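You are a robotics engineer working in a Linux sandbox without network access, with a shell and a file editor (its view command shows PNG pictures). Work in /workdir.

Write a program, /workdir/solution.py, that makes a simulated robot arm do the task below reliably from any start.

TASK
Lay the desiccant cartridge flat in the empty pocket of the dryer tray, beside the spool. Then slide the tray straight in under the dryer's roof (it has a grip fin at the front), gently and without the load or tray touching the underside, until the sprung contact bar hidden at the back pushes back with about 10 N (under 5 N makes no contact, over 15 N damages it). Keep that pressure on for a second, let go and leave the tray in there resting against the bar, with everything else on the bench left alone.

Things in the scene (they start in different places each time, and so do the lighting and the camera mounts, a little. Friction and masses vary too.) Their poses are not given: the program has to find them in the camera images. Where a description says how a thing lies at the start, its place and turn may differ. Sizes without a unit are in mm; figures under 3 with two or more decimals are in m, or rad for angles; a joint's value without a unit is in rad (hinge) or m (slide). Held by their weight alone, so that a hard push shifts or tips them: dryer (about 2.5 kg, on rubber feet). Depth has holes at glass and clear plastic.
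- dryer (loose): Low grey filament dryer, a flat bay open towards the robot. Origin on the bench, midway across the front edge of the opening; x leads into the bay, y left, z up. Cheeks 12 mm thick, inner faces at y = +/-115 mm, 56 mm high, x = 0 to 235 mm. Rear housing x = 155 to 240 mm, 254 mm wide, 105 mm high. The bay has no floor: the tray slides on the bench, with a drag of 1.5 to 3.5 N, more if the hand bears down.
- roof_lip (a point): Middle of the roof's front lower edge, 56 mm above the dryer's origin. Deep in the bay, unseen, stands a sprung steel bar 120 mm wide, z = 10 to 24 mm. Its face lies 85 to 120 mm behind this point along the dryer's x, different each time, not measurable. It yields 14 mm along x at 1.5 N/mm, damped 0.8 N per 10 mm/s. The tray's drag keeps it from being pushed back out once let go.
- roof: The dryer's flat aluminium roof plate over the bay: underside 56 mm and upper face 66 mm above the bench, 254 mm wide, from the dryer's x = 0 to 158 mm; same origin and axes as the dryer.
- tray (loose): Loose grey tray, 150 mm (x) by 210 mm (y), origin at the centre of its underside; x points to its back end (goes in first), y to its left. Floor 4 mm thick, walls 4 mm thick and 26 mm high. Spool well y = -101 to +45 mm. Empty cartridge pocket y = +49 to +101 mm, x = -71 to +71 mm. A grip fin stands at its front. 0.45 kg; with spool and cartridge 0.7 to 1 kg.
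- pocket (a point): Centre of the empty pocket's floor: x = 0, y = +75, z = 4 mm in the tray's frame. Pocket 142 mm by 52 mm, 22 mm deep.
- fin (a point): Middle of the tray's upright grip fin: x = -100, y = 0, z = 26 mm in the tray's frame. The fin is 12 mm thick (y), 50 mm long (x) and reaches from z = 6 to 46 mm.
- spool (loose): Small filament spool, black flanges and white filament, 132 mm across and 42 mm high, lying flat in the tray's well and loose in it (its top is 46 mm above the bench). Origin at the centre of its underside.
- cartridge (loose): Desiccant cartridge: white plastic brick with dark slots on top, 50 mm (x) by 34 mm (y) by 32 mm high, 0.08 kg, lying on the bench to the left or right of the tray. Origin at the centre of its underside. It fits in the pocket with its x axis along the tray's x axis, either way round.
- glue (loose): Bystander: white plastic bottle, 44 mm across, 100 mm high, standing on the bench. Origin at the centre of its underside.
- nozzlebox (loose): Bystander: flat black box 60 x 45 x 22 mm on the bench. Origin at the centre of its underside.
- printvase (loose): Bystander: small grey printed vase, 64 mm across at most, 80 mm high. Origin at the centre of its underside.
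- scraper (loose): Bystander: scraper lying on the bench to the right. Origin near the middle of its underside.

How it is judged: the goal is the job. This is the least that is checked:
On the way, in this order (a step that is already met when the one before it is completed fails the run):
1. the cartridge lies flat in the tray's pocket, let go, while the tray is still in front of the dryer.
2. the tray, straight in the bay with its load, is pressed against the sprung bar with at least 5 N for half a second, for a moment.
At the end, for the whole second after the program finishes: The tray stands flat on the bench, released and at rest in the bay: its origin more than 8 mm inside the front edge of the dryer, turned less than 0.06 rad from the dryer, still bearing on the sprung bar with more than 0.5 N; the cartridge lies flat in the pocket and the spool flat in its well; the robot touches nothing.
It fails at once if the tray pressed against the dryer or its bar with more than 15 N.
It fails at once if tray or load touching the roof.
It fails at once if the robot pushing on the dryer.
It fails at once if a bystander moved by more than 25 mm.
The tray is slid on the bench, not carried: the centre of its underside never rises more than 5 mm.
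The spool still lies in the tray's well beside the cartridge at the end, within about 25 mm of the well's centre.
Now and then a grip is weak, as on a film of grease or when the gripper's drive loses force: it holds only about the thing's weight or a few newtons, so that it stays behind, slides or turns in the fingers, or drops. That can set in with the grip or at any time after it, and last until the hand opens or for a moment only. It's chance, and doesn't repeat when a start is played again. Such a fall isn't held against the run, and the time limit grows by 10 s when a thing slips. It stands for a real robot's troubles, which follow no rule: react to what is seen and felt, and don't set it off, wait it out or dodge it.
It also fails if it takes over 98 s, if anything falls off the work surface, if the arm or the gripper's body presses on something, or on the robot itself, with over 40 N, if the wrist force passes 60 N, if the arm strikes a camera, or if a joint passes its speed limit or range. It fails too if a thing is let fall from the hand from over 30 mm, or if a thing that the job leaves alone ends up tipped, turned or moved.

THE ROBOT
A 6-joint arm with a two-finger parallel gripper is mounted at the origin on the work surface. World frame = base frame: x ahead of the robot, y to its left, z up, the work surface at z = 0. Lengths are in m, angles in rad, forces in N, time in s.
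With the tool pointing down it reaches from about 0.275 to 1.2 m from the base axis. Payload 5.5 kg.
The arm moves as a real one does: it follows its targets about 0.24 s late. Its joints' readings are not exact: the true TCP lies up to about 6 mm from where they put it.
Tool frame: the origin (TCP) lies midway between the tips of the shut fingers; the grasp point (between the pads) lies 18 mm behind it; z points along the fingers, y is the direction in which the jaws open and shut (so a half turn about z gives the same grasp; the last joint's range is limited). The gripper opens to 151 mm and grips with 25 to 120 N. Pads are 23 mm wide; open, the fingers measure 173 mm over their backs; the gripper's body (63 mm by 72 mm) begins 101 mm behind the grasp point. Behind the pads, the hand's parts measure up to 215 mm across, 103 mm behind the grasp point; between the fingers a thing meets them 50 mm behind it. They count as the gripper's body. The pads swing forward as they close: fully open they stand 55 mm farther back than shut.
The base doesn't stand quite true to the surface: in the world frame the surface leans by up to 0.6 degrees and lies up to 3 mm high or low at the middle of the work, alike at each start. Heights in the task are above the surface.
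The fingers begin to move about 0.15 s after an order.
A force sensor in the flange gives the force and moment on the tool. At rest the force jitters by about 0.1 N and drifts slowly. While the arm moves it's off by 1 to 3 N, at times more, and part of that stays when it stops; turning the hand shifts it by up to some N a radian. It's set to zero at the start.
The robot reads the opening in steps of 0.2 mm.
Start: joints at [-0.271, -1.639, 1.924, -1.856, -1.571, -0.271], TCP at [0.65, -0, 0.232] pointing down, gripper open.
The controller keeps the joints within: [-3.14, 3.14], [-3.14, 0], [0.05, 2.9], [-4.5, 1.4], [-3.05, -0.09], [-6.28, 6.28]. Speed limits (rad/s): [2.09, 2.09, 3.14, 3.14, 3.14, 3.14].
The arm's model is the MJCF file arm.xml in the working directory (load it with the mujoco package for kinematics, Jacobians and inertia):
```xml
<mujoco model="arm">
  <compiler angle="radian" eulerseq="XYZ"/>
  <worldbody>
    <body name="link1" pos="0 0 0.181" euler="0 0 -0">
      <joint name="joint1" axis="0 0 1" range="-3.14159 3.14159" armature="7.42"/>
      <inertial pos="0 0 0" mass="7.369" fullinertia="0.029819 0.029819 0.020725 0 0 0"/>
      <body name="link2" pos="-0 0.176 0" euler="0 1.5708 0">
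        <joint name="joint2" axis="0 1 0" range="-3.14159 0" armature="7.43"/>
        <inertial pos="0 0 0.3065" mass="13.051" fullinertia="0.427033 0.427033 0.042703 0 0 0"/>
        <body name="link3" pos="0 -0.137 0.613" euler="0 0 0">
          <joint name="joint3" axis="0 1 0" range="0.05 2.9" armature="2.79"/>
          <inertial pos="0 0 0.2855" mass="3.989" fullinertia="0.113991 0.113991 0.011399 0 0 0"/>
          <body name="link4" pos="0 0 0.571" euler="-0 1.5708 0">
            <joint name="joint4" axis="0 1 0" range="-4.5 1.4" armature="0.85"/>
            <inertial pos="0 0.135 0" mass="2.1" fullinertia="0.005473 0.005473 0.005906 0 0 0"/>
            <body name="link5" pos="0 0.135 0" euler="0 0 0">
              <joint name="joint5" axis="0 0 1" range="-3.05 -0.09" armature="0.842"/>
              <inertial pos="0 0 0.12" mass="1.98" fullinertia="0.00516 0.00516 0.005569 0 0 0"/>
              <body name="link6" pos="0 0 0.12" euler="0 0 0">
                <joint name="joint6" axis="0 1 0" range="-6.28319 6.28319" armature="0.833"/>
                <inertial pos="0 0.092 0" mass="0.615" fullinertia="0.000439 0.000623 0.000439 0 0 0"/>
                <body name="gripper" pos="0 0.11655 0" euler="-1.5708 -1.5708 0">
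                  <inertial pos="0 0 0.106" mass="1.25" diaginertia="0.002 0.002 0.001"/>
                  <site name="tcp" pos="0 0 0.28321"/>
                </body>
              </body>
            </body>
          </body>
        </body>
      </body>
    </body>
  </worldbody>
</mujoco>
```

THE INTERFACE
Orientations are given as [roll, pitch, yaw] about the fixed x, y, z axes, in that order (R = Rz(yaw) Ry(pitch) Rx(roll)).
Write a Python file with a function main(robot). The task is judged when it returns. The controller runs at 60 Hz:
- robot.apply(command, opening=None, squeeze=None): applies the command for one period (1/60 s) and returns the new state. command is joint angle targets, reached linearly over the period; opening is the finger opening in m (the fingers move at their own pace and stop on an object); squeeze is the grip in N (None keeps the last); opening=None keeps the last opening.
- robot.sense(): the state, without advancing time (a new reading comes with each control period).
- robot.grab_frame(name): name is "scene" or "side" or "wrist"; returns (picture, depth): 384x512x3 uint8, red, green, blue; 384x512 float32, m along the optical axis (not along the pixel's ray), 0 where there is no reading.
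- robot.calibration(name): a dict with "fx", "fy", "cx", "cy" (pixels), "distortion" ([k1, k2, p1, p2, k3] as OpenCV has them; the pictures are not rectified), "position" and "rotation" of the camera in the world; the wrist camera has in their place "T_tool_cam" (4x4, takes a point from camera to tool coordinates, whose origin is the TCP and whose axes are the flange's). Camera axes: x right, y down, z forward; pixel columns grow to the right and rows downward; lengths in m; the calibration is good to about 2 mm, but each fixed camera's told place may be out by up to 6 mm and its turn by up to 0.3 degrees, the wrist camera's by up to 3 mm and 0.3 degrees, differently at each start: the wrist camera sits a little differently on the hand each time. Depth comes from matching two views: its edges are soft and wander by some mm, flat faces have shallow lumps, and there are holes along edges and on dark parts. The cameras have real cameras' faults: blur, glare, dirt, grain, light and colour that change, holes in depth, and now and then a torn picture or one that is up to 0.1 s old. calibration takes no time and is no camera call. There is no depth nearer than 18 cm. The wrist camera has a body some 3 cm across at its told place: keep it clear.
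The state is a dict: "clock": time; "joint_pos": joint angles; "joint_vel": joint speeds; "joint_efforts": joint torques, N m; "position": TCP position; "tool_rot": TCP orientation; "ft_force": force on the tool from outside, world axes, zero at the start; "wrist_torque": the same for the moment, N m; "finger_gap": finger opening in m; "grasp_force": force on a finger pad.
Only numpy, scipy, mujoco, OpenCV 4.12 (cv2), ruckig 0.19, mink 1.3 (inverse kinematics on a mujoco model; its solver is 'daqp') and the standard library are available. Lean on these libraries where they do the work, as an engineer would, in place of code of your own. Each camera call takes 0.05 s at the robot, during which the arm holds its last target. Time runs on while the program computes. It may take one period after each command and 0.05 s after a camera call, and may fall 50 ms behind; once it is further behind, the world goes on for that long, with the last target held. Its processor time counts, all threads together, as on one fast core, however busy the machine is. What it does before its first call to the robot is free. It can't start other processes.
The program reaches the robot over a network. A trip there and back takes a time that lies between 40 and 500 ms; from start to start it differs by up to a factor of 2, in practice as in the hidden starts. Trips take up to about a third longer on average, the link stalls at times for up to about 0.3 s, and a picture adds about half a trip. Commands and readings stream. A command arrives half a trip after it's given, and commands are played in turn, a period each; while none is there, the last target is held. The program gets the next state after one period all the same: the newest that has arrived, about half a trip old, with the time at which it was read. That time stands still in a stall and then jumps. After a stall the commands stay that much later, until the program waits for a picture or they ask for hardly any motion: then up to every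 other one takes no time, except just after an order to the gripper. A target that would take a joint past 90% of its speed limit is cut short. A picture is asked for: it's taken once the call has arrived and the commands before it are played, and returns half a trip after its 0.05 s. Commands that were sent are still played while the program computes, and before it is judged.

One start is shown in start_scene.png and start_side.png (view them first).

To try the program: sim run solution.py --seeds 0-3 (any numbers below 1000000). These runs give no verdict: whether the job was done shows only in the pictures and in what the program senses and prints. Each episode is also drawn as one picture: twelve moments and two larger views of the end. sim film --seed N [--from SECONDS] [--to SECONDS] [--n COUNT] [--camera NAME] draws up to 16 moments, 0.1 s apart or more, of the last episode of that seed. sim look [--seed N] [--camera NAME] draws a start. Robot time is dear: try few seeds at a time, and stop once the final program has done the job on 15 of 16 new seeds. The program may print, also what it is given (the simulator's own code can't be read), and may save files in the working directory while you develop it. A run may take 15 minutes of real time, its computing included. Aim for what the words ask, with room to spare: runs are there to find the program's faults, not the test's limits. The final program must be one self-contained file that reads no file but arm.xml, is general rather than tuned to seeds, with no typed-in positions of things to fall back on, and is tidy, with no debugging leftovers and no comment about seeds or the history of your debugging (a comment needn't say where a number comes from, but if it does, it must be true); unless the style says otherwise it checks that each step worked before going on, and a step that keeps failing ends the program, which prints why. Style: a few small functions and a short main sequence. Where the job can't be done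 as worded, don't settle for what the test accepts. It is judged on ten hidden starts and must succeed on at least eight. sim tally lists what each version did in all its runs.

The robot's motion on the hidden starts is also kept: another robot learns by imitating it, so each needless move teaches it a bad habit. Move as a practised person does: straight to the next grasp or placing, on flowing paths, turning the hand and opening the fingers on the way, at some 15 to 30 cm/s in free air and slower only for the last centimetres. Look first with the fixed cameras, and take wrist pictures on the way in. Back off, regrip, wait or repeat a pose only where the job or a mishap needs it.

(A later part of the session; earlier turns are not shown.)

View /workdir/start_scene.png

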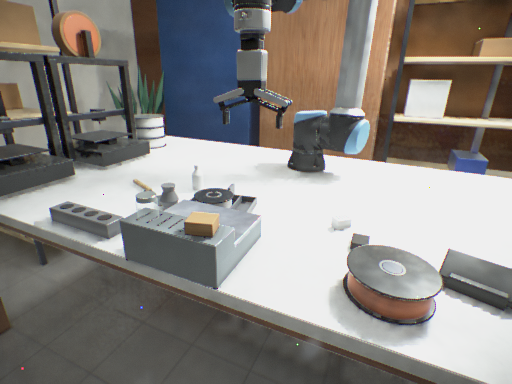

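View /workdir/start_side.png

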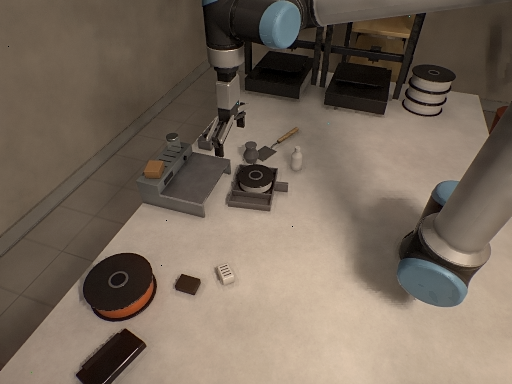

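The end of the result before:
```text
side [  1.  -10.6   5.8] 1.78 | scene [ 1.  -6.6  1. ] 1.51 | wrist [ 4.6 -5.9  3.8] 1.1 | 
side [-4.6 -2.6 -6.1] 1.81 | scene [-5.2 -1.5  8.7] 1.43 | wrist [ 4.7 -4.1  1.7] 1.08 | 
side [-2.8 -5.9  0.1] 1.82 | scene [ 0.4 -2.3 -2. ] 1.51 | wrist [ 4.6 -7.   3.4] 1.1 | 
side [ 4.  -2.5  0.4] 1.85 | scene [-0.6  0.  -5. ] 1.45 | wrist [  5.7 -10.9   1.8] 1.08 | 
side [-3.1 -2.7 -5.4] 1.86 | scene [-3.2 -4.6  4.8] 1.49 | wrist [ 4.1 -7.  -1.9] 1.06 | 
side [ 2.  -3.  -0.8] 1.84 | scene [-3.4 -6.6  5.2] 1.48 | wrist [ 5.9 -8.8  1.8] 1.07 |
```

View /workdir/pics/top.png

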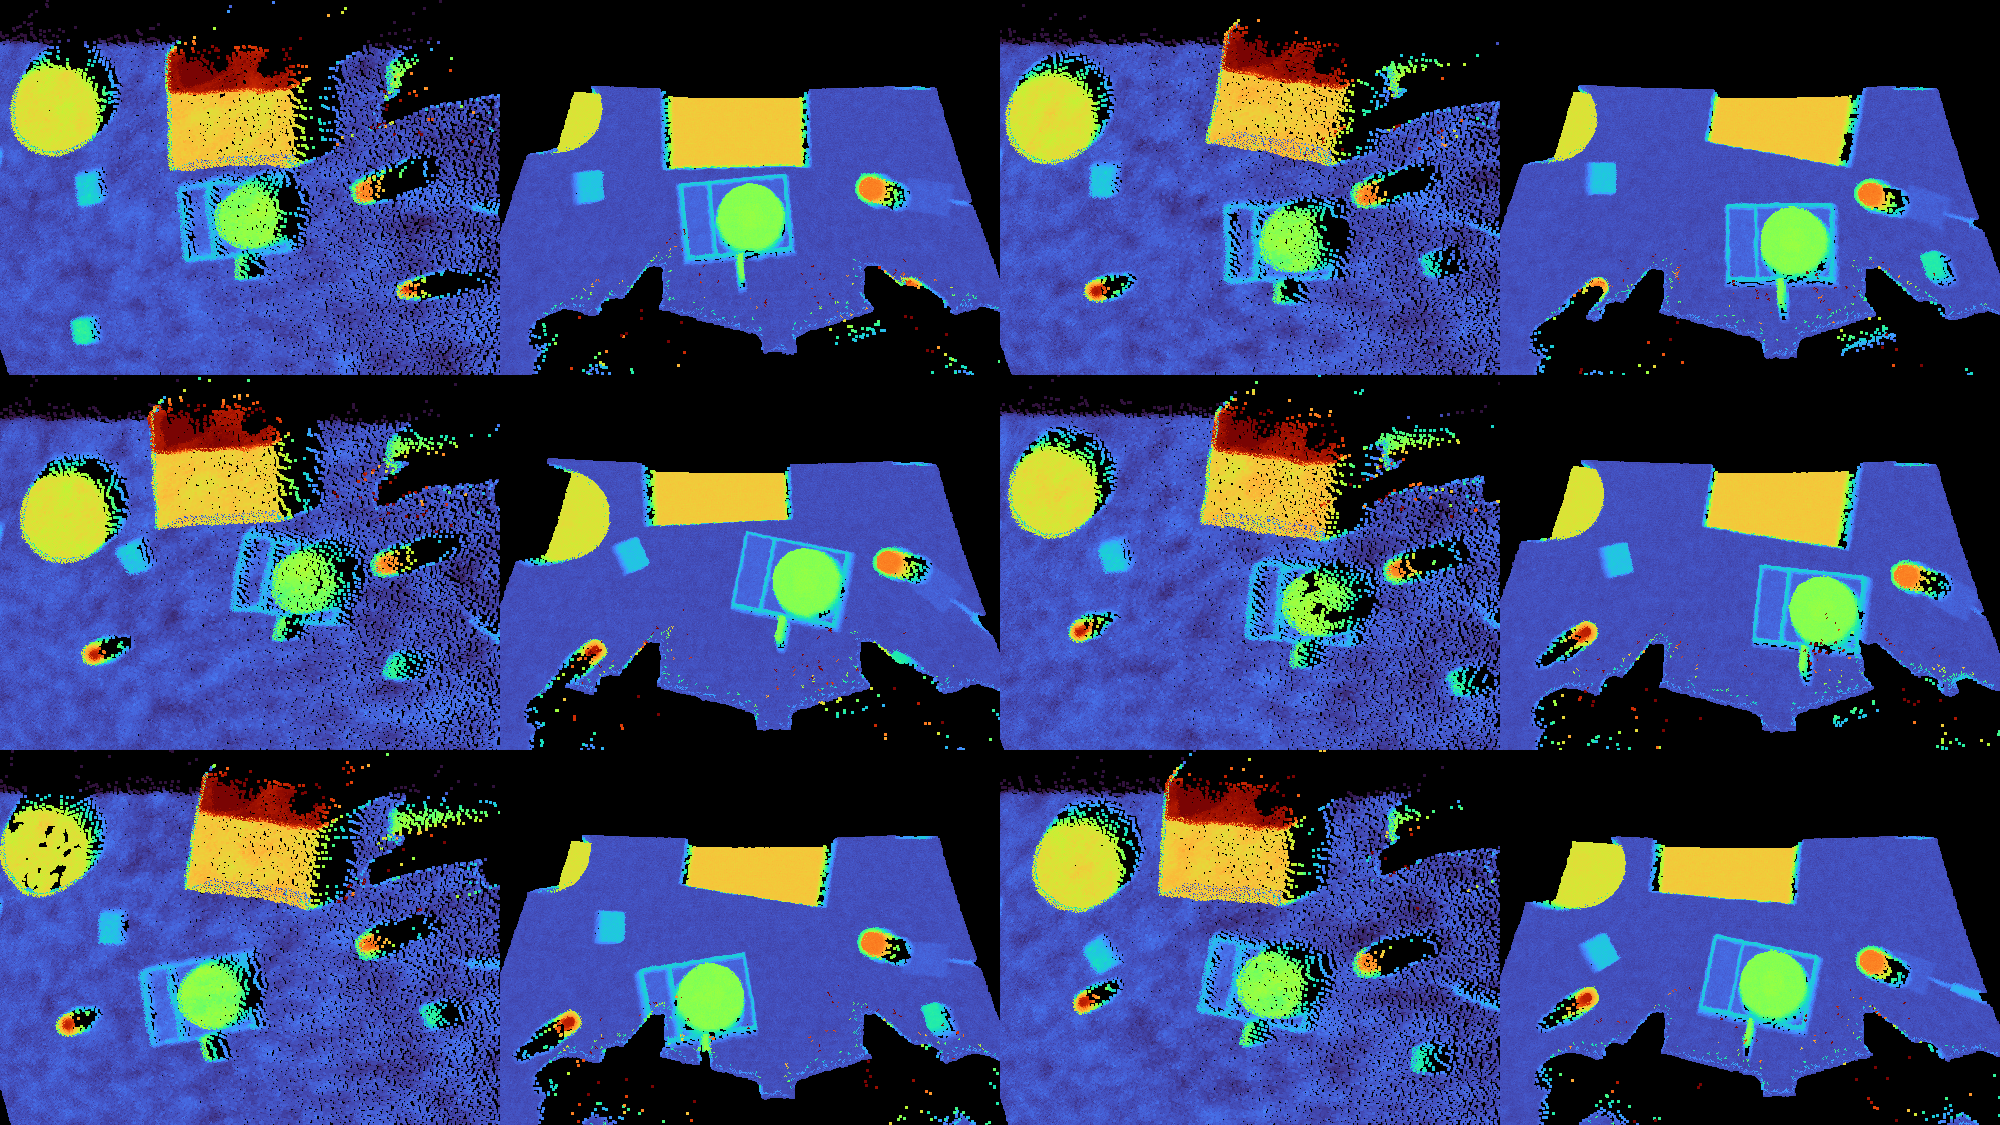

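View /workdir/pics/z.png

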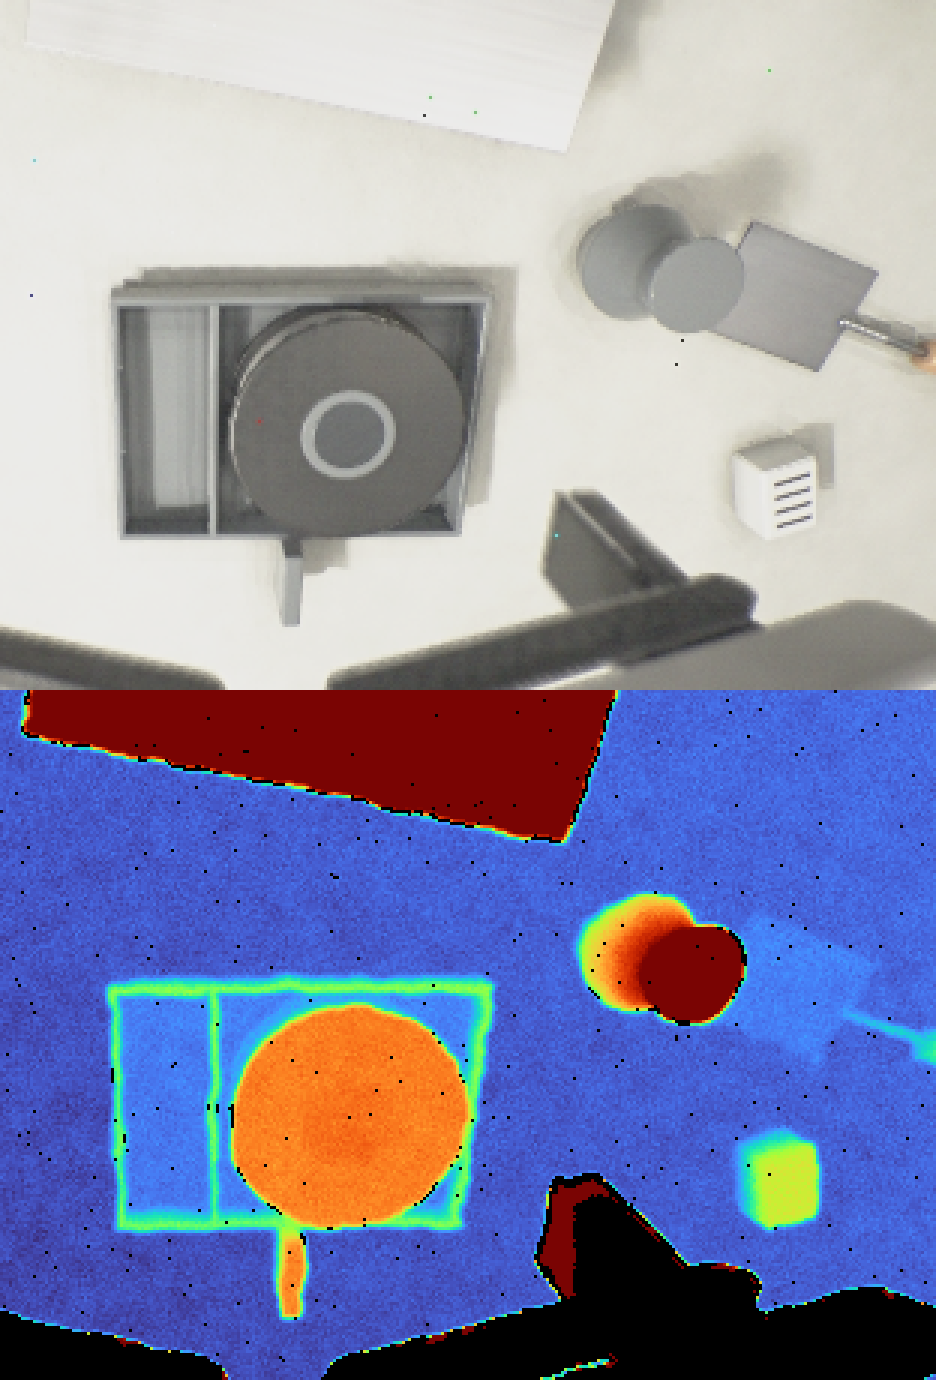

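```bash
cd /workdir; cat > solution.py <<'E'
"""Lay the desiccant cartridge in the dryer tray, then slide the tray in against the sprung bar.

Flat poses are (x, y, yaw); hand poses are (x, y, z, yaw), fingers down. Units: m, rad, N, s.
"""
import cv2
import mink
import mujoco
import numpy as np
import ruckig
from scipy import ndimage, optimize
from scipy.spatial.transform import Rotation

cv2.setNumThreads(1)
DT = 1 / 60

# The things' dimensions.
ROOF_TOP, ROOF_LENGTH, ROOF_HALF_WIDTH = 0.066, 0.158, 0.127
TRAY_HALF = np.array([0.075, 0.105])
TRAY_FLOOR, WALL_TOP, SPOOL_TOP, FIN_TOP = 0.004, 0.026, 0.046, 0.046
POCKET = np.array([0.0, 0.075, 0.0])
FIN_GRIP = np.array([-0.102, 0.0, 0.0])
FIN_THICKNESS = 0.012
BRICK = np.array([0.050, 0.034, 0.032])
BAR_NEAREST, BAR_STIFFNESS, BAR_FORCE = 0.085, 1500.0, 10.0


class Failure(Exception):
    """A step that cannot be completed."""


# ---------------------------------------------------------------- flat geometry

def wrap(angle, period=2 * np.pi):
    return (angle + period / 2) % period - period / 2


def place(frame, xy):
    """Points given in a flat frame, expressed in that frame's parent."""
    c, s = np.cos(frame[2]), np.sin(frame[2])
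    return np.asarray(xy) @ np.array([[c, s], [-s, c]]) + frame[:2]


def compose(a, b):
    return np.array([*place(a, b[:2]), a[2] + b[2]])


def inverse(a):
    return np.array([*place(np.array([0, 0, -a[2]]), -a[:2]), -a[2]])


def relative(a, b):
    """Pose b as seen from frame a."""
    return compose(inverse(a), b)


# ---------------------------------------------------------------- seeing

class View:
    """One depth picture as world points and their heights above the bench."""
    rays = {}

    def __init__(self, robot, name):
        picture, depth = robot.grab_frame(name)
        cal = robot.calibration(name)
        self.grey = cv2.cvtColor(picture, cv2.COLOR_RGB2GRAY)
        self.K = np.array([[cal["fx"], 0, cal["cx"]], [0, cal["fy"], cal["cy"]], [0, 0, 1]])
        self.distortion = np.asarray(cal["distortion"], float)
        if name == "wrist":
            state, mount = robot.sense(), np.asarray(cal["T_tool_cam"])
            tool = Rotation.from_euler("xyz", state["tool_rot"]).as_matrix()
            self.R, self.eye = tool @ mount[:3, :3], state["position"] + tool @ mount[:3, 3]
        else:
            self.R = Rotation.from_euler("xyz", cal["rotation"]).as_matrix()
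            self.eye = np.asarray(cal["position"])
        if name not in View.rays:
            pixels = np.indices(depth.shape, np.float32)[::-1].reshape(2, -1).T
            flat = cv2.undistortPoints(pixels[:, None].copy(), self.K, self.distortion)
            View.rays[name] = np.dstack([flat.reshape(*depth.shape, 2), np.ones_like(depth)])
        depth = np.where(depth > 0, depth, cv2.medianBlur(depth, 3))
        depth[depth <= 0] = np.nan
        self.points = (View.rays[name] * depth[..., None]) @ self.R.T + self.eye
        self.plane = fit_bench(self.points[::4, ::4].reshape(-1, 3))
        self.height = (self.points[..., 2] - self.bench(self.points[..., :2])).astype(np.float32)

    def bench(self, xy):
        """World z of the bench under xy."""
        return np.asarray(xy) @ self.plane[:2] + self.plane[2]

    def sample(self, image, xy, level):
        """The image's values along the lines of sight to points at a level above the bench."""
        p = (np.dstack([xy, self.bench(xy) + level]) - self.eye) @ self.R
        x, y = p[..., 0] / p[..., 2], p[..., 1] / p[..., 2]
        r2 = np.minimum(x * x + y * y, 1.6)
        k1, k2, _, _, k3 = self.distortion
        scale = 1 + r2 * (k1 + r2 * (k2 + r2 * k3))
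        u, v = self.K[0, 0] * x * scale + self.K[0, 2], self.K[1, 1] * y * scale + self.K[1, 2]
        return cv2.remap(image.astype(np.float32), u.astype(np.float32), v.astype(np.float32),
                         cv2.INTER_LINEAR, borderValue=np.nan)

    def surface(self, level, corner, cell, shape):
        """Top-down map: +1 where there is a surface at this level, -1 where not, 0 where unseen."""
        xy = np.moveaxis(np.indices(shape), 0, -1) * cell + corner
        match = np.exp(-((self.sample(self.height, xy, level) - level) / 0.009) ** 2)
        return np.nan_to_num(2 * match - 1).astype(np.float32)


def fit_bench(points):
    """Coefficients of z = a x + b y + c through the points that lie on the bench."""
    points = points[(np.abs(points[:, 2]) < 0.02) & (np.hypot(points[:, 0] - 0.6, points[:, 1]) < 0.7)]
    if len(points) < 200:
        raise Failure("the bench is not in view")
    basis = np.c_[points[:, :2], np.ones(len(points))]
    plane = np.array([0, 0, np.median(points[:, 2])])
    for band in (0.008, 0.004, 0.003, 0.0025):
        near = np.abs(points[:, 2] - basis @ plane) < band
        plane = np.linalg.lstsq(basis[near], points[near, 2], rcond=None)[0]
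    return plane


def probes(start, end, *offsets):
    """Rows (x, y, weight) along a line, one run for each (distance to its left, weight)."""
    start, end = np.array(start), np.array(end)
    length = np.linalg.norm(end - start)
    left = np.array([start[1] - end[1], end[0] - start[0]]) / length
    line = np.linspace(start, end, int(length / 0.004) + 1)
    return np.vstack([np.c_[line + d * left, np.full(len(line), w)] for d, w in offsets])


def tray_shape():
    """Where the tray has a surface (weight > 0) and where it has none, level by level."""
    x, y = TRAY_HALF - 0.002
    wall = (0, 1), (0.007, -0.5), (-0.007, -0.5)
    walls = [probes((-x, side), (x, side), *wall) for side in (-y, 0.047, y)]
    walls += [probes((end, -y), (end, y), *wall) for end in (-x, x)]
    fin = probes((-0.121, 0), (-0.079, 0), (0.003, 1), (-0.003, 1), (0.011, -1), (-0.011, -1))
    return {WALL_TOP: np.vstack(walls), FIN_TOP: fin}


def roof_shape():
    """The same for the front and side edges of the dryer's roof."""
    x, y = ROOF_LENGTH - 0.015, ROOF_HALF_WIDTH
    edge = (0.004, 1), (-0.004, -1)
    corners = (x, y), (0, y), (0, -y), (x, -y)
    return {ROOF_TOP: np.vstack([probes(a, b, *edge) for a, b in zip(corners, corners[1:])])}


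TRAY_SHAPE, ROOF_SHAPE = tray_shape(), roof_shape()


def search(views, shape):
    """Rough pose of a shape that faces the robot, anywhere on the bench ahead."""
    cell, half, corner, size = 0.005, 40, np.array([0.1, -0.6]), (200, 240)
    maps = {z: cv2.GaussianBlur(sum(v.surface(z, corner, cell, size) for v in views), (0, 0), 0.7)
            for z in shape}
    best, pose = -np.inf, None
    for yaw in np.arange(-0.75, 0.76, 0.06):
        score = 0
        for z, rows in shape.items():
            template = np.zeros((2 * half + 1, 2 * half + 1), np.float32)
            cells = np.rint(place(np.array([0, 0, yaw]), rows[:, :2]) / cell).astype(int) + half
            np.add.at(template, tuple(cells.T), rows[:, 2])
            score = score + cv2.matchTemplate(maps[z], template, cv2.TM_CCORR)
        _, top, _, (j, i) = cv2.minMaxLoc(score)
        if top > best:
            best, pose = top, np.array([*(corner + (np.array([i, j]) + half) * cell), yaw])
    return pose


def refine(view, shape, guess):
    """Pose of a shape near a guess, and how well its visible part matches (0 to 1)."""
    cell, corner = 0.0015, guess[:2] - 0.21
    maps = {z: view.surface(z, corner, cell, (280, 280)) for z in shape}

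    def values(pose, layers, rows, z):
        return ndimage.map_coordinates(layers[z], ((place(pose, rows[:, :2]) - corner) / cell).T, order=1)

    pose, scale = guess, np.array([0.001, 0.001, 0.01])
    for blur, step in ((3.0, 5.0), (1.0, 1.5)):
        soft = {z: cv2.GaussianBlur(m, (0, 0), blur) for z, m in maps.items()}
        known = {z: cv2.erode((m != 0).astype(np.float32), np.ones((3, 3))) for z, m in maps.items()}
        seen = {z: rows[values(pose, known, rows, z) > 0.5] for z, rows in shape.items()}

        def cost(d):
            return -sum(values(pose + d * scale, soft, r, z) @ r[:, 2] for z, r in seen.items())

        fit = optimize.minimize(cost, np.zeros(3), method="Nelder-Mead", options={
            "initial_simplex": np.vstack([np.zeros(3), step * np.eye(3)]), "xatol": 0.1, "fatol": 0.1})
        pose = pose + fit.x * scale
    weight = sum(np.abs(rows[:, 2]).sum() for rows in seen.values())
    full = sum(np.abs(rows[:, 2]).sum() for rows in shape.values())
    return pose, -fit.fun / max(weight, 0.3 * full)
E
cat > dev/t1.py <<'E'
import sys,pickle,glob,time;sys.path.insert(0,'.')
from solution import *
np.set_printoptions(precision=4,suppress=True)
class Fake:
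    def __init__(s,f): s.f=f
    def grab_frame(s,n): return s.f[0],s.f[1]
    def calibration(s,n): return s.f[2]
    def sense(s): return s.f[3]
if __name__=="__main__":
  for f in sorted(glob.glob("data/cap*")):
    o=pickle.load(open(f,'rb'));print(f)
    t=time.time();V=[View(Fake(o[n][k]),n) for n,k in(("side",0),("wrist",0),("wrist",1))];print(time.time()-t)
    for sh in(TRAY_SHAPE,ROOF_SHAPE):
        t=time.time();g=search(V[:2],sh);t1=time.time()
        print(g,search(V[:1],sh),[refine(v,sh,g) for v in V],round(t1-t,3),round((time.time()-t1)/3,3))
E
OMP_NUM_THREADS=1 python dev/t1.py | sed 's/array//g;s/np.float64//g'
```

```text
data/cap0_920.pkl
0.08074378967285156
[0.615 0.03  0.09 ] [0.61  0.035 0.09 ] [(([0.6114, 0.0364, 0.1027]), (0.27496465265916015)), (([0.6179, 0.0272, 0.0932]), (0.6208964344421067)), (([0.6181, 0.027 , 0.0946]), (0.6083338643386882))] 0.025 0.015
[0.72  0.025 0.03 ] [0.715 0.035 0.03 ] [(([0.7153, 0.0367, 0.0306]), (0.6644032403048741)), (([0.7205, 0.0251, 0.0195]), (0.9224870587601272)), (([0.7205, 0.0257, 0.0171]), (0.9219242425621018))] 0.01 0.008
data/cap1_915.pkl
0.029712200164794922
[ 0.565 -0.055  0.03 ] [ 0.56 -0.05  0.03] [(([ 0.5626, -0.053 ,  0.0219]), (0.2807635133205032)), (([ 0.5684, -0.0588,  0.0071]), (0.6449040253332301)), (([ 0.5685, -0.0588,  0.0101]), (0.6404935307938306))] 0.02 0.015
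[ 0.745 -0.04  -0.21 ] [ 0.74  -0.035 -0.21 ] [(([ 0.7424, -0.0355, -0.1932]), (0.699556947327219)), (([ 0.7439, -0.0466, -0.1798]), (0.9319700466508561)), (([ 0.744 , -0.0466, -0.1789]), (0.9300288717250456))] 0.01 0.008
data/cap2_913.pkl
0.014899492263793945
[ 0.645 -0.08  -0.21 ] [ 0.635 -0.075 -0.21 ] [(([ 0.6371, -0.0734, -0.1918]), (0.2001617563146598)), (([ 0.6431, -0.0799, -0.2034]), (0.589560011821015)), (([ 0.6431, -0.0799, -0.2055]), (0.5812656862173968))] 0.02 0.016
[0.755 0.055 0.09 ] [0.75  0.065 0.09 ] [(([0.7495, 0.0654, 0.0583]), (0.7183450712811549)), (([0.7561, 0.0561, 0.047 ]), (0.9248999987432374)), (([0.7561, 0.056 , 0.0482]), (0.9202705144005663))] 0.01 0.008
data/cap3_918.pkl
0.017771244049072266
[ 0.585 -0.115 -0.09 ] [ 0.59 -0.1  -0.09] [(([ 0.5895, -0.1193, -0.0541]), (0.11340544883291676)), (([ 0.5855, -0.1158, -0.1123]), (0.6204649789881284)), (([ 0.5852, -0.1158, -0.1125]), (0.6328543423973577))] 0.02 0.016
[ 0.73  -0.045 -0.15 ] [ 0.735 -0.025 -0.15 ] [(([ 0.7347, -0.0227, -0.1455]), (0.6630298730151187)), (([ 0.7286, -0.0424, -0.156 ]), (0.9299152173487789)), (([ 0.7285, -0.0423, -0.1548]), (0.9273216516512585))] 0.01 0.008
data/cap4_2198.pkl
0.015289306640625
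[0.555 0.105 0.15 ] [0.55 0.11 0.15] [(([0.5486, 0.1088, 0.1554]), (0.2934230202832633)), (([0.5552, 0.1017, 0.1579]), (0.5915641769666494)), (([0.5551, 0.1019, 0.1593]), (0.5883899471805979))] 0.02 0.015
[ 0.755  0.    -0.15 ] [ 0.755  0.01  -0.15 ] [(([ 0.753 ,  0.0085, -0.1387]), (0.6291647209815113)), (([ 0.7581, -0.0025, -0.1562]), (0.9354195637219155)), (([ 0.7581, -0.0025, -0.1542]), (0.9379840314388275))] 0.01 0.008
data/cap5_2201.pkl
0.019766569137573242
[ 0.59  -0.015 -0.21 ] [ 0.58 -0.01 -0.21] [(([ 0.597 , -0.0132, -0.1899]), (0.13286232188116084)), (([ 0.5873, -0.0177, -0.2088]), (0.5905060603979371)), (([ 0.5875, -0.0178, -0.2105]), (0.5969900776224183))] 0.02 0.016
[ 0.755  0.05  -0.09 ] [ 0.75  0.06 -0.09] [(([ 0.7482,  0.0592, -0.0716]), (0.6824220365397632)), (([ 0.7553,  0.0492, -0.084 ]), (0.9161807665992195)), (([ 0.7551,  0.0491, -0.0816]), (0.9159151867197619))] 0.01 0.008
```

```bash
cd /workdir; cat >> solution.py <<'E'


def locate(robot, view, shape, guess, what):
    """Refined pose of a shape in a wrist view; a poor picture is taken again."""
    for _ in range(3):
        pose, match = refine(view, shape, guess)
        print(what, pose, match)
        if match > 0.35:
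            return pose
        view = View(robot, "wrist")
    raise Failure(f"cannot make out the {what}")


def known_heights(xy, tray, dryer):
    """Height of the tray, its spool or the dryer over points xy, each with a small margin."""
    x, y = place(inverse(tray), xy).T
    height = np.where((np.abs(x) < 0.085) & (np.abs(y) < 0.115), WALL_TOP - 0.008, 0.0)
    height[np.hypot(x, y + 0.028) < 0.080] = SPOOL_TOP
    height[(np.abs(x + 0.1) < 0.035) & (np.abs(y) < 0.016)] = FIN_TOP
    x, y = place(inverse(dryer), xy).T
    height[(x > -0.012) & (np.abs(y) < ROOF_HALF_WIDTH + 0.015)] = ROOF_TOP
    height[x > ROOF_LENGTH - 0.02] = np.inf
    return height


def find_cartridge(view, tray, dryer, near=None):
    """Flat pose and top height of the white brick that stands out of the known scene, or None."""
    xy = view.points[..., :2]
    raised = (view.height > 0.013) & (view.height < 0.16)
    raised &= (np.linalg.norm(xy - (tray if near is None else near)[:2], axis=2) < (0.55 if near is None else 0.15))
    raised[raised] = view.height[raised] > known_heights(xy[raised], tray, dryer) + 0.013
    labels, _ = ndimage.label(ndimage.binary_opening(raised, np.ones((2, 2))))
    bench_grey = np.median(view.grey[np.abs(view.height) < 0.004])
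    best, found = 1.0, None
    for index, box in enumerate(ndimage.find_objects(labels), 1):
        blob = labels[box] == index
        if blob.sum() < 25:
            continue
        heights = view.height[box][blob]
        top = np.median(heights[heights > np.percentile(heights, 90) - 0.004])
        face = heights > top - 0.005
        centre, size, angle = cv2.minAreaRect((xy[box][blob][face] * 1000).astype(np.float32))
        white = np.percentile(view.grey[box][blob], 70) / bench_grey
        misfit = np.abs(np.sort(size)[::-1] / 1000 - BRICK[:2]).max() / 0.022
        print("blob", np.round(centre), np.round(size), round(top, 4), round(white, 2), round(misfit, 2))
        if misfit < best and white > 0.65 and 0.026 < top < 0.06:
            yaw = np.radians(angle) + (np.pi / 2 if size[1] > size[0] else 0)
            best, found = misfit, (np.array([centre[0] / 1000, centre[1] / 1000, yaw]), top)
    return found


def held_cartridge(view, hand):
    """Offset along the hand's x, height of the top over the TCP, and tilt of the held cartridge."""
    points = view.points.reshape(-1, 3)
    points = points[np.abs(points[:, 2] - hand[2] - 0.012) < 0.028]
    x, y = place(inverse(hand[[0, 1, 3]]), points[:, :2]).T
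    between = (np.abs(y) < 0.016) & (np.abs(x) < 0.045)
    x, z = x[between], points[between, 2] - hand[2]
    if len(x) < 200:
        return None
    face = np.abs(x - np.median(x)) < 0.008
    slope, top = np.polyfit(x[face], z[face], 1)
    offset = np.percentile(x[np.abs(z - top - slope * x) < 0.003], [2, 98])
    print("held", offset, top, slope)
    return offset.mean(), top + slope * offset.mean(), np.arctan(slope)


# ---------------------------------------------------------------- moving

def tip_setback(opening):
    """How far the fingertips stand behind the TCP: they swing on links of about 80 mm."""
    return 0.08 - np.sqrt(0.08 ** 2 - (opening / 2) ** 2)


def smooth_path(poses, speed, accel, rounding):
    """One pose per period along a polyline with rounded corners, from rest to rest."""
    def lengths(path):
        return np.r_[0, np.cumsum(np.linalg.norm(np.diff(path, axis=0) * [1, 1, 1, 0.16], axis=1))]

    def at(path, s):
        return np.array([np.interp(s, lengths(path), column) for column in path.T]).T

    path = np.array(poses, float)
    if lengths(path)[-1] < 1e-5:
        return path[-1:]
    window = int(rounding / 0.001) | 1
    path = at(path, np.arange(-window, lengths(path)[-1] / 0.001 + window + 1) * 0.001)
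    path = ndimage.uniform_filter1d(path, window, axis=0, mode="nearest")
    limits, timing = ruckig.InputParameter(1), ruckig.Trajectory(1)
    limits.target_position = [lengths(path)[-1]]
    limits.max_velocity, limits.max_acceleration, limits.max_jerk = [speed], [accel], [8 * accel]
    ruckig.Ruckig(1).calculate(limits, timing)
    times = np.arange(1, np.ceil(timing.duration / DT) + 1) * DT
    return at(path, [timing.at_time(min(t, timing.duration))[0][0] for t in times])


class Arm:
    """Streams hand poses to the robot."""

    def __init__(self, robot):
        self.ik = mink.Configuration(mujoco.MjModel.from_xml_path("arm.xml"))
        self.task = mink.FrameTask("tcp", "site", position_cost=1.0, orientation_cost=0.5)
        self.robot, self.state = robot, robot.sense()
        self.ik.update(np.array(self.state["joint_pos"]))
        self.pose = np.array([*self.state["position"], self.state["tool_rot"][2]])
        self.opening, self.squeeze = None, None

    def step(self, pose=None):
        """Command a pose (the last one by default) for one period."""
        if pose is not None:
            self.pose = np.array(pose, float)
            turn = mink.SO3.from_rpy_radians(np.pi, 0.0, self.pose[3])
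            self.task.set_target(mink.SE3.from_rotation_and_translation(turn, self.pose[:3]))
            for _ in range(2):
                self.ik.integrate_inplace(mink.solve_ik(self.ik, [self.task], DT, "daqp", 1e-8), DT)
        self.state = self.robot.apply(self.ik.q, self.opening, self.squeeze)

    def move(self, *poses, speed=0.28, accel=0.8, rounding=0.06, guard=None):
        """Pass through poses without stopping; False if the force changed by more than guard."""
        before = self.force
        for pose in smooth_path([self.pose, *poses], speed, accel, rounding):
            self.step(pose)
            if guard and np.linalg.norm(self.force - before) > guard:
                return False
        return True

    def settle(self, within=0.002):
        """Let the arm catch up with its target."""
        for _ in range(60):
            if np.linalg.norm((self.measured - self.pose) * [1, 1, 1, 0.16]) < within:
                return
            self.step()

    def fingers(self, opening, squeeze=None):
        """Order the fingers, and return their gap once they have stopped."""
        self.opening, self.squeeze = opening, squeeze
        start, gaps = self.state["clock"], {}
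        while self.state["clock"] < start + 2.5:
            self.step()
            now = self.state["clock"]
            gaps[now] = self.gap
            recent = [gap for t, gap in gaps.items() if t > now - 0.1]
            if now > start + 0.4 and len(recent) > 2 and np.ptp(recent) < 0.0003:
                break
        return self.gap

    def look(self):
        self.settle()
        view = View(self.robot, "wrist")
        self.state = self.robot.sense()
        return view

    @property
    def measured(self):
        yaw = self.pose[3] + wrap(self.state["tool_rot"][2] - self.pose[3])
        return np.array([*self.state["position"], yaw])

    @property
    def force(self):
        return np.array(self.state["ft_force"])

    @property
    def gap(self):
        return self.state["finger_gap"]


def hand_at(flat, z):
    return np.array([flat[0], flat[1], z, flat[2]])


def flat_of(hand):
    return hand[[0, 1, 3]]


# ---------------------------------------------------------------- the job

def main(robot):
    arm = Arm(robot)
    side, view = View(robot, "side"), View(robot, "wrist")
    tray = locate(robot, view, TRAY_SHAPE, search([side, view], TRAY_SHAPE), "tray")
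    dryer = locate(robot, view, ROOF_SHAPE, search([side, view], ROOF_SHAPE), "dryer")
    plane = view.plane
    brick, top = find_cartridge(side, tray, dryer)

    def grip_pose(brick):
        return np.array([*brick[:2], -np.pi / 4 + wrap(brick[2] + np.pi / 2 + np.pi / 4, np.pi)])
    arm.opening = 0.078
    grip = grip_pose(brick)
    arm.move(hand_at(grip, 0.09))
    view = arm.look()
    brick, top = find_cartridge(view, tray, dryer, brick)
    grip = np.array([*brick[:2], grip[2] + wrap(brick[2] + np.pi / 2 - grip[2], np.pi)])
    z = view.bench(grip[:2]) + top - 0.020 - tip_setback(0.05)
    arm.move(hand_at(grip, z + 0.04), hand_at(grip, z), speed=0.18, rounding=0.03)
    print("gap", arm.fingers(0.0, 40), arm.state["clock"])
    pocket = compose(tray, POCKET + [0, 0, -np.pi / 2])
    arm.move(hand_at(grip, z + 0.07), hand_at(pocket, z + 0.07))
    view = arm.look()
    tray = locate(robot, view, TRAY_SHAPE, tray, "tray")
    offset, top, tilt = held_cartridge(view, arm.measured)
    pocket = compose(compose(tray, POCKET + [0, 0, -np.pi / 2]), np.array([-offset, 0, 0]))
    z2 = view.bench(pocket[:2]) + TRAY_FLOOR + BRICK[2] - top + 0.001
    print("z", z, z2)
    arm.move(hand_at(pocket, z2 + 0.04), hand_at(pocket, z2), speed=0.1, accel=0.4, rounding=0.03)
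    arm.settle()
    arm.fingers(0.066)
    fin = compose(tray, FIN_GRIP)
    arm.move(hand_at(pocket, 0.085), hand_at(fin, 0.085))
    arm.opening = 0.04
    arm.step()
    view = arm.look()
    tray = locate(robot, view, TRAY_SHAPE, tray, "tray")
    c = find_cartridge(view, tray, dryer, compose(tray, POCKET))
    print("cart", relative(tray, c[0]), c[1])
    fin = compose(tray, FIN_GRIP)
    z = view.bench(fin[:2]) + 0.015
    arm.move(hand_at(fin, z + 0.04), hand_at(fin, z), speed=0.18, rounding=0.03)
    print("gap", arm.fingers(0.0, 60), arm.state["clock"])
    start = relative(dryer, tray)
    print("start", start)
    way = []
    for s in np.linspace(0, 1, 12):
        p = start * (1 - s) + s * np.array([-0.092, 0, 0])
        p[0] = min(p[0], -0.017 - TRAY_HALF @ np.abs([np.cos(p[2]), np.sin(p[2])]))
        way.append(compose(compose(dryer, p), FIN_GRIP))
    arm.move(*[hand_at(w, z + (w - fin)[:2] @ plane[:2]) for w in way], speed=0.12, accel=0.4, rounding=0.02)
    view = arm.look()
    tray = locate(robot, view, TRAY_SHAPE, compose(way[-1], inverse(FIN_GRIP)), "tray")
    held = relative(tray, flat_of(arm.measured))
    print("held", held, relative(dryer, tray), arm.state["clock"])

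    def at(x):
        w = compose(compose(dryer, np.array([x, 0, 0])), held)
        return hand_at(w, z + (w - fin)[:2] @ plane[:2])
    arm.move(at(-0.08), at(0.0), speed=0.08, accel=0.3, rounding=0.02)
    axis = np.array([np.cos(dryer[2]), np.sin(dryer[2]), 0])
    x, fs = 0.0, []
    for i in range(400):
        f = -arm.force @ axis
        xm = relative(dryer, compose(flat_of(arm.measured), inverse(held)))[0]
        fs.append(f)
        base = np.median(fs[:30])
        x = min(x + 0.015 * DT, max(x, xm + (10 - f + base) / 1500))
        arm.step(at(x))
        if f - base > 9.3:
            break
    print("pressed", x, xm, f, base, arm.state["clock"])
    for i in range(80):
        arm.step()
    arm.fingers(0.04)
    for i in range(120):
        arm.step()
    arm.move(arm.pose + [0, 0, 0.08, 0])
    view = arm.look()
    tray = locate(robot, view, TRAY_SHAPE, compose(flat_of(arm.measured), inverse(held)), "tray")
    print(relative(dryer, tray))
E
cat > dev/run.py <<'E'
import sys,os,pickle,traceback,numpy as np
sys.path.insert(0,'/workdir')
import solution
np.set_printoptions(precision=4,suppress=True)
class Log:
    def __init__(s,r): s.r=r;s.S=[];s.F=[]
    def apply(s,q,opening=None,squeeze=None):
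        st=s.r.apply(q,opening,squeeze);s.S.append((np.array(q),opening,st));return st
    def sense(s): return s.r.sense()
    def calibration(s,n): return s.r.calibration(n)
    def grab_frame(s,n):
        im,d=s.r.grab_frame(n);s.F.append((n,(im,d.copy(),s.r.calibration(n),s.r.sense())));return im,d
def main(robot):
    L=Log(robot)
    try: solution.main(L)
    except Exception: print(traceback.format_exc())
    import time
    name="data/run_%d_%d.pkl"%(len(os.listdir('data')),os.getpid());print(name)
    pickle.dump((L.S,L.F),open(name,'wb'))
E
cat > dev/t2.py <<'E'
from t1 import *
for f in sorted(glob.glob("data/cap*")):
    o=pickle.load(open(f,'rb'));print(f)
    V=[View(Fake(o[n][k]),n) for n,k in(("side",0),("wrist",0),("scene",0))]
    T,Dr=[refine(V[1],sh,search(V[:2],sh))[0] for sh in(TRAY_SHAPE,ROOF_SHAPE)]
    for v in V: t=time.time();print(find_cartridge(v,T,Dr),time.time()-t)
print(smooth_path([[0,0,0,0],[0,0,.07,0],[.3,0,.07,1]],.28,.8,.06)[::6])
E
python dev/t2.py
```

```text
data/cap0_920.pkl
blob [ 633. -483.] [71. 16.] 0.0186 0.95 0.97
blob [ 469. -321.] [22. 37.] 0.0786 0.87 0.57
blob [ 669. -235.] [36. 48.] 0.0782 0.66 0.11
blob [88. 24.] [46.  1.] 0.0639 0.3 1.49
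blob [795. 392.] [112. 172.] 0.0605 0.31 5.56
blob [122. 235.] [ 7. 22.] 0.1566 0.77 1.27
blob [670. 325.] [59. 45.] 0.0239 0.29 0.49
blob [387. 336.] [46. 37.] 0.0324 1.25 0.19
blob [679. 551.] [50. 31.] 0.051 0.27 0.14
(array([0.3872, 0.3362, 0.2282]), np.float32(0.032400034)) 0.0126495361328125
blob [797. 336.] [ 65. 127.] 0.06 0.51 3.51
blob [677. 318.] [61. 48.] 0.0219 0.46 0.65
blob [ 672. -241.] [45. 44.] 0.0798 0.71 0.46
blob [ 519. -266.] [146.  12.] 0.0809 0.92 4.37
None 0.012637615203857422
blob [108.  99.] [280.  29.] 0.1548 0.32 10.46
blob [ 457. -328.] [64. 19.] 0.0804 0.91 0.66
blob [ 756. -174.] [239.  35.] 0.0785 0.66 8.57
blob [ 639. -474.] [70. 19.] 0.0193 0.92 0.89
blob [383. 334.] [67. 37.] 0.0293 1.1 0.77
blob [792. 391.] [119. 180.] 0.0599 0.42 5.9
blob [682. 549.] [62. 49.] 0.0487 0.42 0.66
(array([0.3827, 0.3344, 0.0765]), np.float32(0.029338952)) 0.013029098510742188
data/cap1_915.pkl
blob [ 658. -235.] [27. 43.] 0.0791 0.54 0.34
blob [ 516. -361.] [49. 31.] 0.0288 1.08 0.13
blob [95. 66.] [162.   3.] 0.083 0.11 5.08
blob [797. 377.] [117. 179.] 0.0606 0.33 5.87
blob [686. 296.] [47. 62.] 0.0217 0.25 0.57
blob [123. 221.] [11. 48.] 0.156 0.6 1.06
blob [468. 308.] [15. 18.] 0.0984 1.16 1.45
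(array([ 0.5155, -0.3612,  0.7041]), np.float32(0.028824918)) 0.011774539947509766
blob [790. 341.] [ 62. 150.] 0.0602 0.48 4.54
blob [694. 292.] [49. 59.] 0.022 0.6 0.69
blob [ 660. -240.] [45. 46.] 0.0801 0.7 0.5
blob [ 520. -365.] [53. 35.] 0.0317 1.0 0.14
blob [481. 296.] [44. 13.] 0.0746 0.86 0.93
(array([ 0.52  , -0.3651,  0.3227]), np.float32(0.031691693)) 0.012858152389526367
blob [90. 84.] [316.  35.] 0.1536 0.3 12.07
blob [ 660. -237.] [52. 35.] 0.0768 0.64 0.1
blob [ 583. -498.] [87. 18.] 0.0151 0.79 1.67
blob [469. 310.] [25. 15.] 0.0876 0.77 1.16
blob [797. 375.] [121. 181.] 0.0602 0.48 5.96
None 0.01130223274230957
data/cap2_913.pkl
blob [ 504. -523.] [84. 15.] 0.0193 0.67 1.54
blob [ 852. -244.] [ 15. 166.] 0.061 0.43 5.28
blob [ 671. -275.] [33. 40.] 0.0769 0.45 0.43
blob [ 467. -290.] [36. 44.] 0.0338 0.76 0.26
blob [684. 235.] [58. 51.] 0.0217 0.24 0.76
blob [763. 372.] [170. 176.] 0.0599 0.23 6.2
blob [489. 311.] [18. 18.] 0.095 1.0 1.45
(array([ 0.4672, -0.2899,  2.0459]), np.float32(0.03381797)) 0.012755393981933594
blob [ 871. -314.] [ 2. 30.] 0.0178 0.61 1.45
blob [ 870. -341.] [15.  2.] 0.0259 0.61 1.58
blob [756. 332.] [101. 179.] 0.0601 0.41 5.85
blob [690. 233.] [60. 45.] 0.0216 0.51 0.52
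blob [ 675. -279.] [49. 44.] 0.0798 0.59 0.44
blob [ 559. -452.] [28. 12.] 0.0169 0.66 1.01
blob [500. 313.] [13. 33.] 0.0979 0.83 0.94
blob [ 489. -289.] [57. 18.] 0.0315 0.82 0.74
(array([ 0.4894, -0.2895,  1.1628]), np.float32(0.031490494)) 0.014314889907836914
blob [ 531. -496.] [126.  20.] 0.018 0.8 3.45
blob [ 473. -289.] [56. 43.] 0.0315 0.78 0.4
blob [ 679. -274.] [40. 41.] 0.077 0.51 0.39
blob [478. 314.] [17. 59.] 0.0866 0.76 0.76
blob [ 894. -402.] [ 44. 249.] 0.0456 0.52 9.06
blob [685. 236.] [68. 47.] 0.0223 0.49 0.8
blob [766. 370.] [168. 179.] 0.0599 0.71 6.1
(array([ 0.4729, -0.2886,  0.5879]), np.float32(0.031481892)) 0.012016773223876953
data/cap3_918.pkl
blob [ 664. -299.] [31. 49.] 0.0773 0.5 0.12
blob [ 431. -418.] [51. 33.] 0.033 0.93 0.05
blob [484. -85.] [ 5. 32.] 0.0388 0.53 1.3
blob [866.  83.] [ 5. 43.] 0.0581 0.72 1.33
blob [111.  94.] [124.   3.] 0.1242 0.33 3.37
blob [788. 352.] [ 80. 165.] 0.0608 0.27 5.23
blob [685. 273.] [60. 48.] 0.0225 0.26 0.63
blob [538. 340.] [15. 22.] 0.0941 1.08 1.27
(array([ 0.4308, -0.4175,  0.9787]), np.float32(0.03302329)) 0.012035846710205078
blob [787. 336.] [ 78. 158.] 0.0601 0.72 4.89
blob [681. 263.] [59. 49.] 0.0217 0.61 0.66
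blob [ 648. -313.] [43. 48.] 0.0799 0.56 0.41
blob [536. 331.] [17. 23.] 0.0983 0.86 1.22
blob [ 451. -397.] [66. 22.] 0.035 0.82 0.73
(array([ 0.4508, -0.3968,  1.2224]), np.float32(0.03504797)) 0.01325225830078125
blob [82. 52.] [217.  13.] 0.154 0.3 7.57
blob [ 423. -429.] [45. 27.] 0.0282 0.9 0.34
blob [ 518. -545.] [144.  16.] 0.0179 0.77 4.26
blob [ 649. -305.] [37. 45.] 0.0772 0.53 0.23
blob [515. 335.] [42. 20.] 0.0895 1.02 0.65
blob [785. 350.] [ 87. 178.] 0.0603 0.46 5.8
(array([ 0.4232, -0.4287,  1.0196]), np.float32(0.028198533)) 0.011900901794433594
data/cap4_2198.pkl
blob [ 519. -367.] [41. 34.] 0.0344 1.18 0.4
blob [ 664. -243.] [24. 48.] 0.0796 0.59 0.46
blob [85. 31.] [49.  2.] 0.1586 0.89 1.44
blob [94. 64.] [149.   3.] 0.0864 0.32 4.52
blob [847. 412.] [172. 174.] 0.0601 0.14 6.26
blob [692. 279.] [44. 60.] 0.021 0.22 0.48
blob [ 77. 246.] [ 5. 97.] 0.1558 0.48 2.15
blob [501. 365.] [17. 19.] 0.0953 0.68 1.42
blob [689. 569.] [97. 37.] 0.0513 0.09 2.13
(array([ 0.5194, -0.3669,  0.5702]), np.float32(0.034441117)) 0.014343023300170898
blob [814. 349.] [ 43. 113.] 0.0603 0.44 2.85
blob [697. 275.] [49. 59.] 0.0222 0.37 0.68
blob [ 664. -245.] [44. 44.] 0.0802 0.66 0.43
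blob [ 517. -368.] [51. 36.] 0.0319 1.1 0.1
blob [506. 362.] [20. 22.] 0.0988 0.79 1.28
(array([ 0.5171, -0.368 ,  0.249 ]), np.float32(0.031946205)) 0.014323949813842773
blob [90. 98.] [305.  75.] 0.1535 0.41 11.59
blob [ 653. -247.] [60. 33.] 0.0788 0.74 0.48
blob [490. 360.] [23. 36.] 0.088 0.7 0.62
blob [756. 111.] [25.  9.] 0.0535 1.16 1.15
blob [686. 278.] [44. 66.] 0.0214 0.62 0.73
blob [786. 431.] [180. 299.] 0.0602 0.38 11.33
None 0.01287531852722168
data/cap5_2201.pkl
blob [ 540. -489.] [84. 14.] 0.0169 0.84 1.53
blob [ 624. -235.] [32. 33.] 0.0773 0.55 0.78
blob [ 428. -342.] [35. 46.] 0.032 1.01 0.16
blob [101.  76.] [102.   2.] 0.0964 0.29 2.36
blob [815. 347.] [173. 175.] 0.0608 0.27 6.32
blob [637. 303.] [59. 43.] 0.0236 0.26 0.41
blob [114. 235.] [ 3. 25.] 0.1578 0.65 1.43
blob [546. 332.] [17. 22.] 0.0959 1.03 1.29
blob [687. 520.] [ 5. 36.] 0.0434 0.16 1.31
(array([ 0.4281, -0.3421,  3.0432]), np.float32(0.03200386)) 0.013883352279663086
blob [799. 313.] [115. 147.] 0.0601 0.43 4.43
blob [646. 295.] [59. 48.] 0.0221 0.91 0.63
blob [ 626. -244.] [46. 44.] 0.0796 0.62 0.46
blob [ 566. -434.] [64. 17.] 0.0175 0.77 0.78
blob [552. 327.] [19. 25.] 0.0986 0.73 1.14
None 0.01405024528503418
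blob [104.  90.] [291.  31.] 0.1541 0.25 10.94
blob [ 627. -242.] [47. 31.] 0.0791 0.64 0.14
blob [547. 329.] [16. 20.] 0.0847 0.8 1.34
blob [744. 130.] [47.  8.] 0.0566 0.88 1.19
blob [813. 346.] [179. 183.] 0.0598 0.36 6.58
blob [686. 521.] [ 5. 42.] 0.0451 0.46 1.32
None 0.013002634048461914
[[0.     0.     0.     0.    ]
 [0.     0.     0.0017 0.    ]
 [0.     0.     0.01   0.    ]
 [0.     0.     0.0264 0.    ]
 [0.001  0.     0.0503 0.0034]
 [0.0174 0.     0.0688 0.0581]
 [0.042  0.     0.07   0.1402]
 [0.0668 0.     0.07   0.2225]
 [0.0915 0.     0.07   0.3049]
 [0.1162 0.     0.07   0.3872]
 [0.1409 0.     0.07   0.4696]
 [0.1656 0.     0.07   0.5519]
 [0.1903 0.     0.07   0.6343]
 [0.215  0.     0.07   0.7166]
 [0.2397 0.     0.07   0.799 ]
 [0.2636 0.     0.07   0.8788]
 [0.2826 0.     0.07   0.942 ]
 [0.2945 0.     0.07   0.9818]
 [0.2995 0.     0.07   0.9983]]
```

```bash
cd /workdir; sim run dev/run.py --seeds 0-1 --film; ls pics
```

```text
seed 0: ran (26.67 s, 0.14 s of it while the program computed)
  peaks (forces smoothed over 0.04 s; joint_speed as a share of its limit): {'wrist_N': 35.23, 'joint_speed': 0.57}
  printed:
    tray [ 0.5684 -0.0588  0.0068] 0.651544930198218
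    dryer [ 0.7439 -0.0466 -0.1795] 0.9405559213611029
    blob [ 659. -240.] [31. 43.] 0.0795 0.54 0.31
    blob [ 519. -364.] [45. 38.] 0.0296 1.08 0.21
    blob [79.  6.] [58.  3.] 0.123 0.12 1.4
    blob [797. 375.] [119. 180.] 0.0608 0.33 5.89
    blob [686. 295.] [48. 59.] 0.022 0.25 0.62
    blob [467. 306.] [15. 20.] 0.0971 1.16 1.37
    blob [116. 235.] [ 3. 20.] 0.1563 0.66 1.4
    blob [ 596. -472.] [68. 19.] 0.0183 0.94 0.84
    blob [ 520. -365.] [48. 35.] 0.0321 1.1 0.07
    blob [ 564. -358.] [21.  9.] 0.1454 0.69 1.3
    blob [ 474. -386.] [24. 14.] 0.1457 0.68 1.19
    blob [ 560. -347.] [ 4. 14.] 0.1491 0.52 1.64
    blob [ 468. -374.] [ 9. 20.] 0.1533 0.45 1.38
    blob [ 548. -339.] [ 4. 10.] 0.1544 0.8 1.81
    gap 0.048678 4.5333
    tray [ 0.5673 -0.0575  0.0112] 0.6520241615978358
    held [-0.0145  0.0161] 0.023298539777277177 -0.05071629435745061
    z 0.012185890983879396 0.015861353355918137
    tray [ 0.5677 -0.0605  0.0127] 0.7669291866477579
    blob [565.  16.] [35. 48.] 0.0362 1.02 0.08
    blob [474. -32.] [20. 10.] 0.1407 0.53 1.36
    blob [473. -92.] [13. 17.] 0.143 0.52 1.51
    cart [-0.0019  0.0766  3.1226] 0.036215708
    gap 0.009516 12.6833
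    start [-0.1709 -0.0452  0.1923]
    tray [ 0.6541 -0.033  -0.181 ] 0.760238549901112
    held [-0.1024  0.0018  0.0018] [-0.0908 -0.0027 -0.0015] 14.5333
    pressed 0.04375000000000003 0.04166840676718486 16.09524186228819 6.559959351406604 19.375
    tray [ 0.7831 -0.0524 -0.1822] 0.26412058076156036
    tray [ 0.7832 -0.0523 -0.1819] 0.2704589046770707
    tray [ 0.7833 -0.0523 -0.1797] 0.27104087721922304
    Traceback (most recent call last):
      File "/workdir/dev/run.py", line 15, in main
        try: solution.main(L)
             ~~~~~~~~~~~~~^^^
      File "/workdir/solution.py", line 446, in main
        tray = locate(robot, view, TRAY_SHAPE, compose(flat_of(arm.measured), inverse(held)), "tray")
      File "/workdir/solution.py", line 202, in locate
        raise Failure(f"cannot make out the {what}")
    solution.Failure: cannot make out the tray
    
    data/run_6_3091.pkl
seed 1: ran (29.59 s, 0.14 s of it while the program computed)
  peaks (forces smoothed over 0.04 s; joint_speed as a share of its limit): {'wrist_N': 24.6, 'joint_speed': 0.54}
  printed:
    tray [ 0.6432 -0.08   -0.2063] 0.6002602655900335
    dryer [0.7561 0.0561 0.0496] 0.9289750619854094
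    blob [ 511. -517.] [80. 22.] 0.0188 0.71 1.36
    blob [ 892. -289.] [27. 54.] 0.0459 0.43 0.33
    blob [ 665. -272.] [32. 45.] 0.0763 0.45 0.23
    blob [ 467. -292.] [31. 42.] 0.0349 0.73 0.38
    blob [684. 236.] [55. 48.] 0.0226 0.23 0.62
    blob [763. 371.] [173. 172.] 0.0604 0.24 6.27
    blob [490. 312.] [21. 19.] 0.0937 1.05 1.33
    blob [ 471. -299.] [35. 50.] 0.032 0.94 0.03
    blob [ 509. -322.] [ 9. 18.] 0.1442 0.68 1.47
    blob [ 424. -279.] [14. 25.] 0.1459 0.65 1.14
    blob [ 426. -267.] [19.  8.] 0.1525 0.38 1.4
    blob [ 512. -307.] [ 5. 19.] 0.1503 0.48 1.41
    blob [ 541. -304.] [12.  4.] 0.1576 0.71 1.74
    gap 0.048678 4.5583
    tray [ 0.6443 -0.0822 -0.2005] 0.6497991348851752
    held [-0.0147  0.0157] 0.017899411977906482 -0.003272554885378038
    z 0.012615211662241315 0.02236969841419052
    tray [ 0.6428 -0.0814 -0.1977] 0.7030254258619001
    blob [659.  -7.] [34. 50.] 0.0359 1.06 0.01
    blob [559. -35.] [18. 10.] 0.1395 0.51 1.47
    blob [545. -93.] [16. 13.] 0.1424 0.5 1.53
    cart [0.0011 0.0756 3.1381] 0.035890456
    gap 0.009516 12.3417
    start [-0.1199 -0.1317 -0.2473]
    tray [0.6652 0.0506 0.0374] 0.7186652220377784
    held [-0.1025 -0.001   0.0113] [-0.091  -0.0009 -0.0122] 14.2583
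    pressed 0.06027841156716484 0.05714444388072526 7.280367083133902 1.9813186127932716 22.475
    tray [0.8076 0.06   0.0616] 0.33418083944679045
    tray [0.8077 0.0601 0.0638] 0.33509915398010115
    tray [0.8076 0.06   0.0616] 0.3384600465151078
    Traceback (most recent call last):
      File "/workdir/dev/run.py", line 15, in main
        try: solution.main(L)
             ~~~~~~~~~~~~~^^^
      File "/workdir/solution.py", line 446, in main
        tray = locate(robot, view, TRAY_SHAPE, compose(flat_of(arm.measured), inverse(held)), "tray")
      File "/workdir/solution.py", line 202, in locate
        raise Failure(f"cannot make out the {what}")
    solution.Failure: cannot make out the tray
    
    data/run_7_3094.pkl
seed 0 drawn, picture: /workdir/pics/film_8_0.png
seed 1 drawn, picture: /workdir/pics/film_8_1.png
2 run
film_8_0.png
film_8_1.png
scene.png
side.png
top.png
wrist.png
z.png
```

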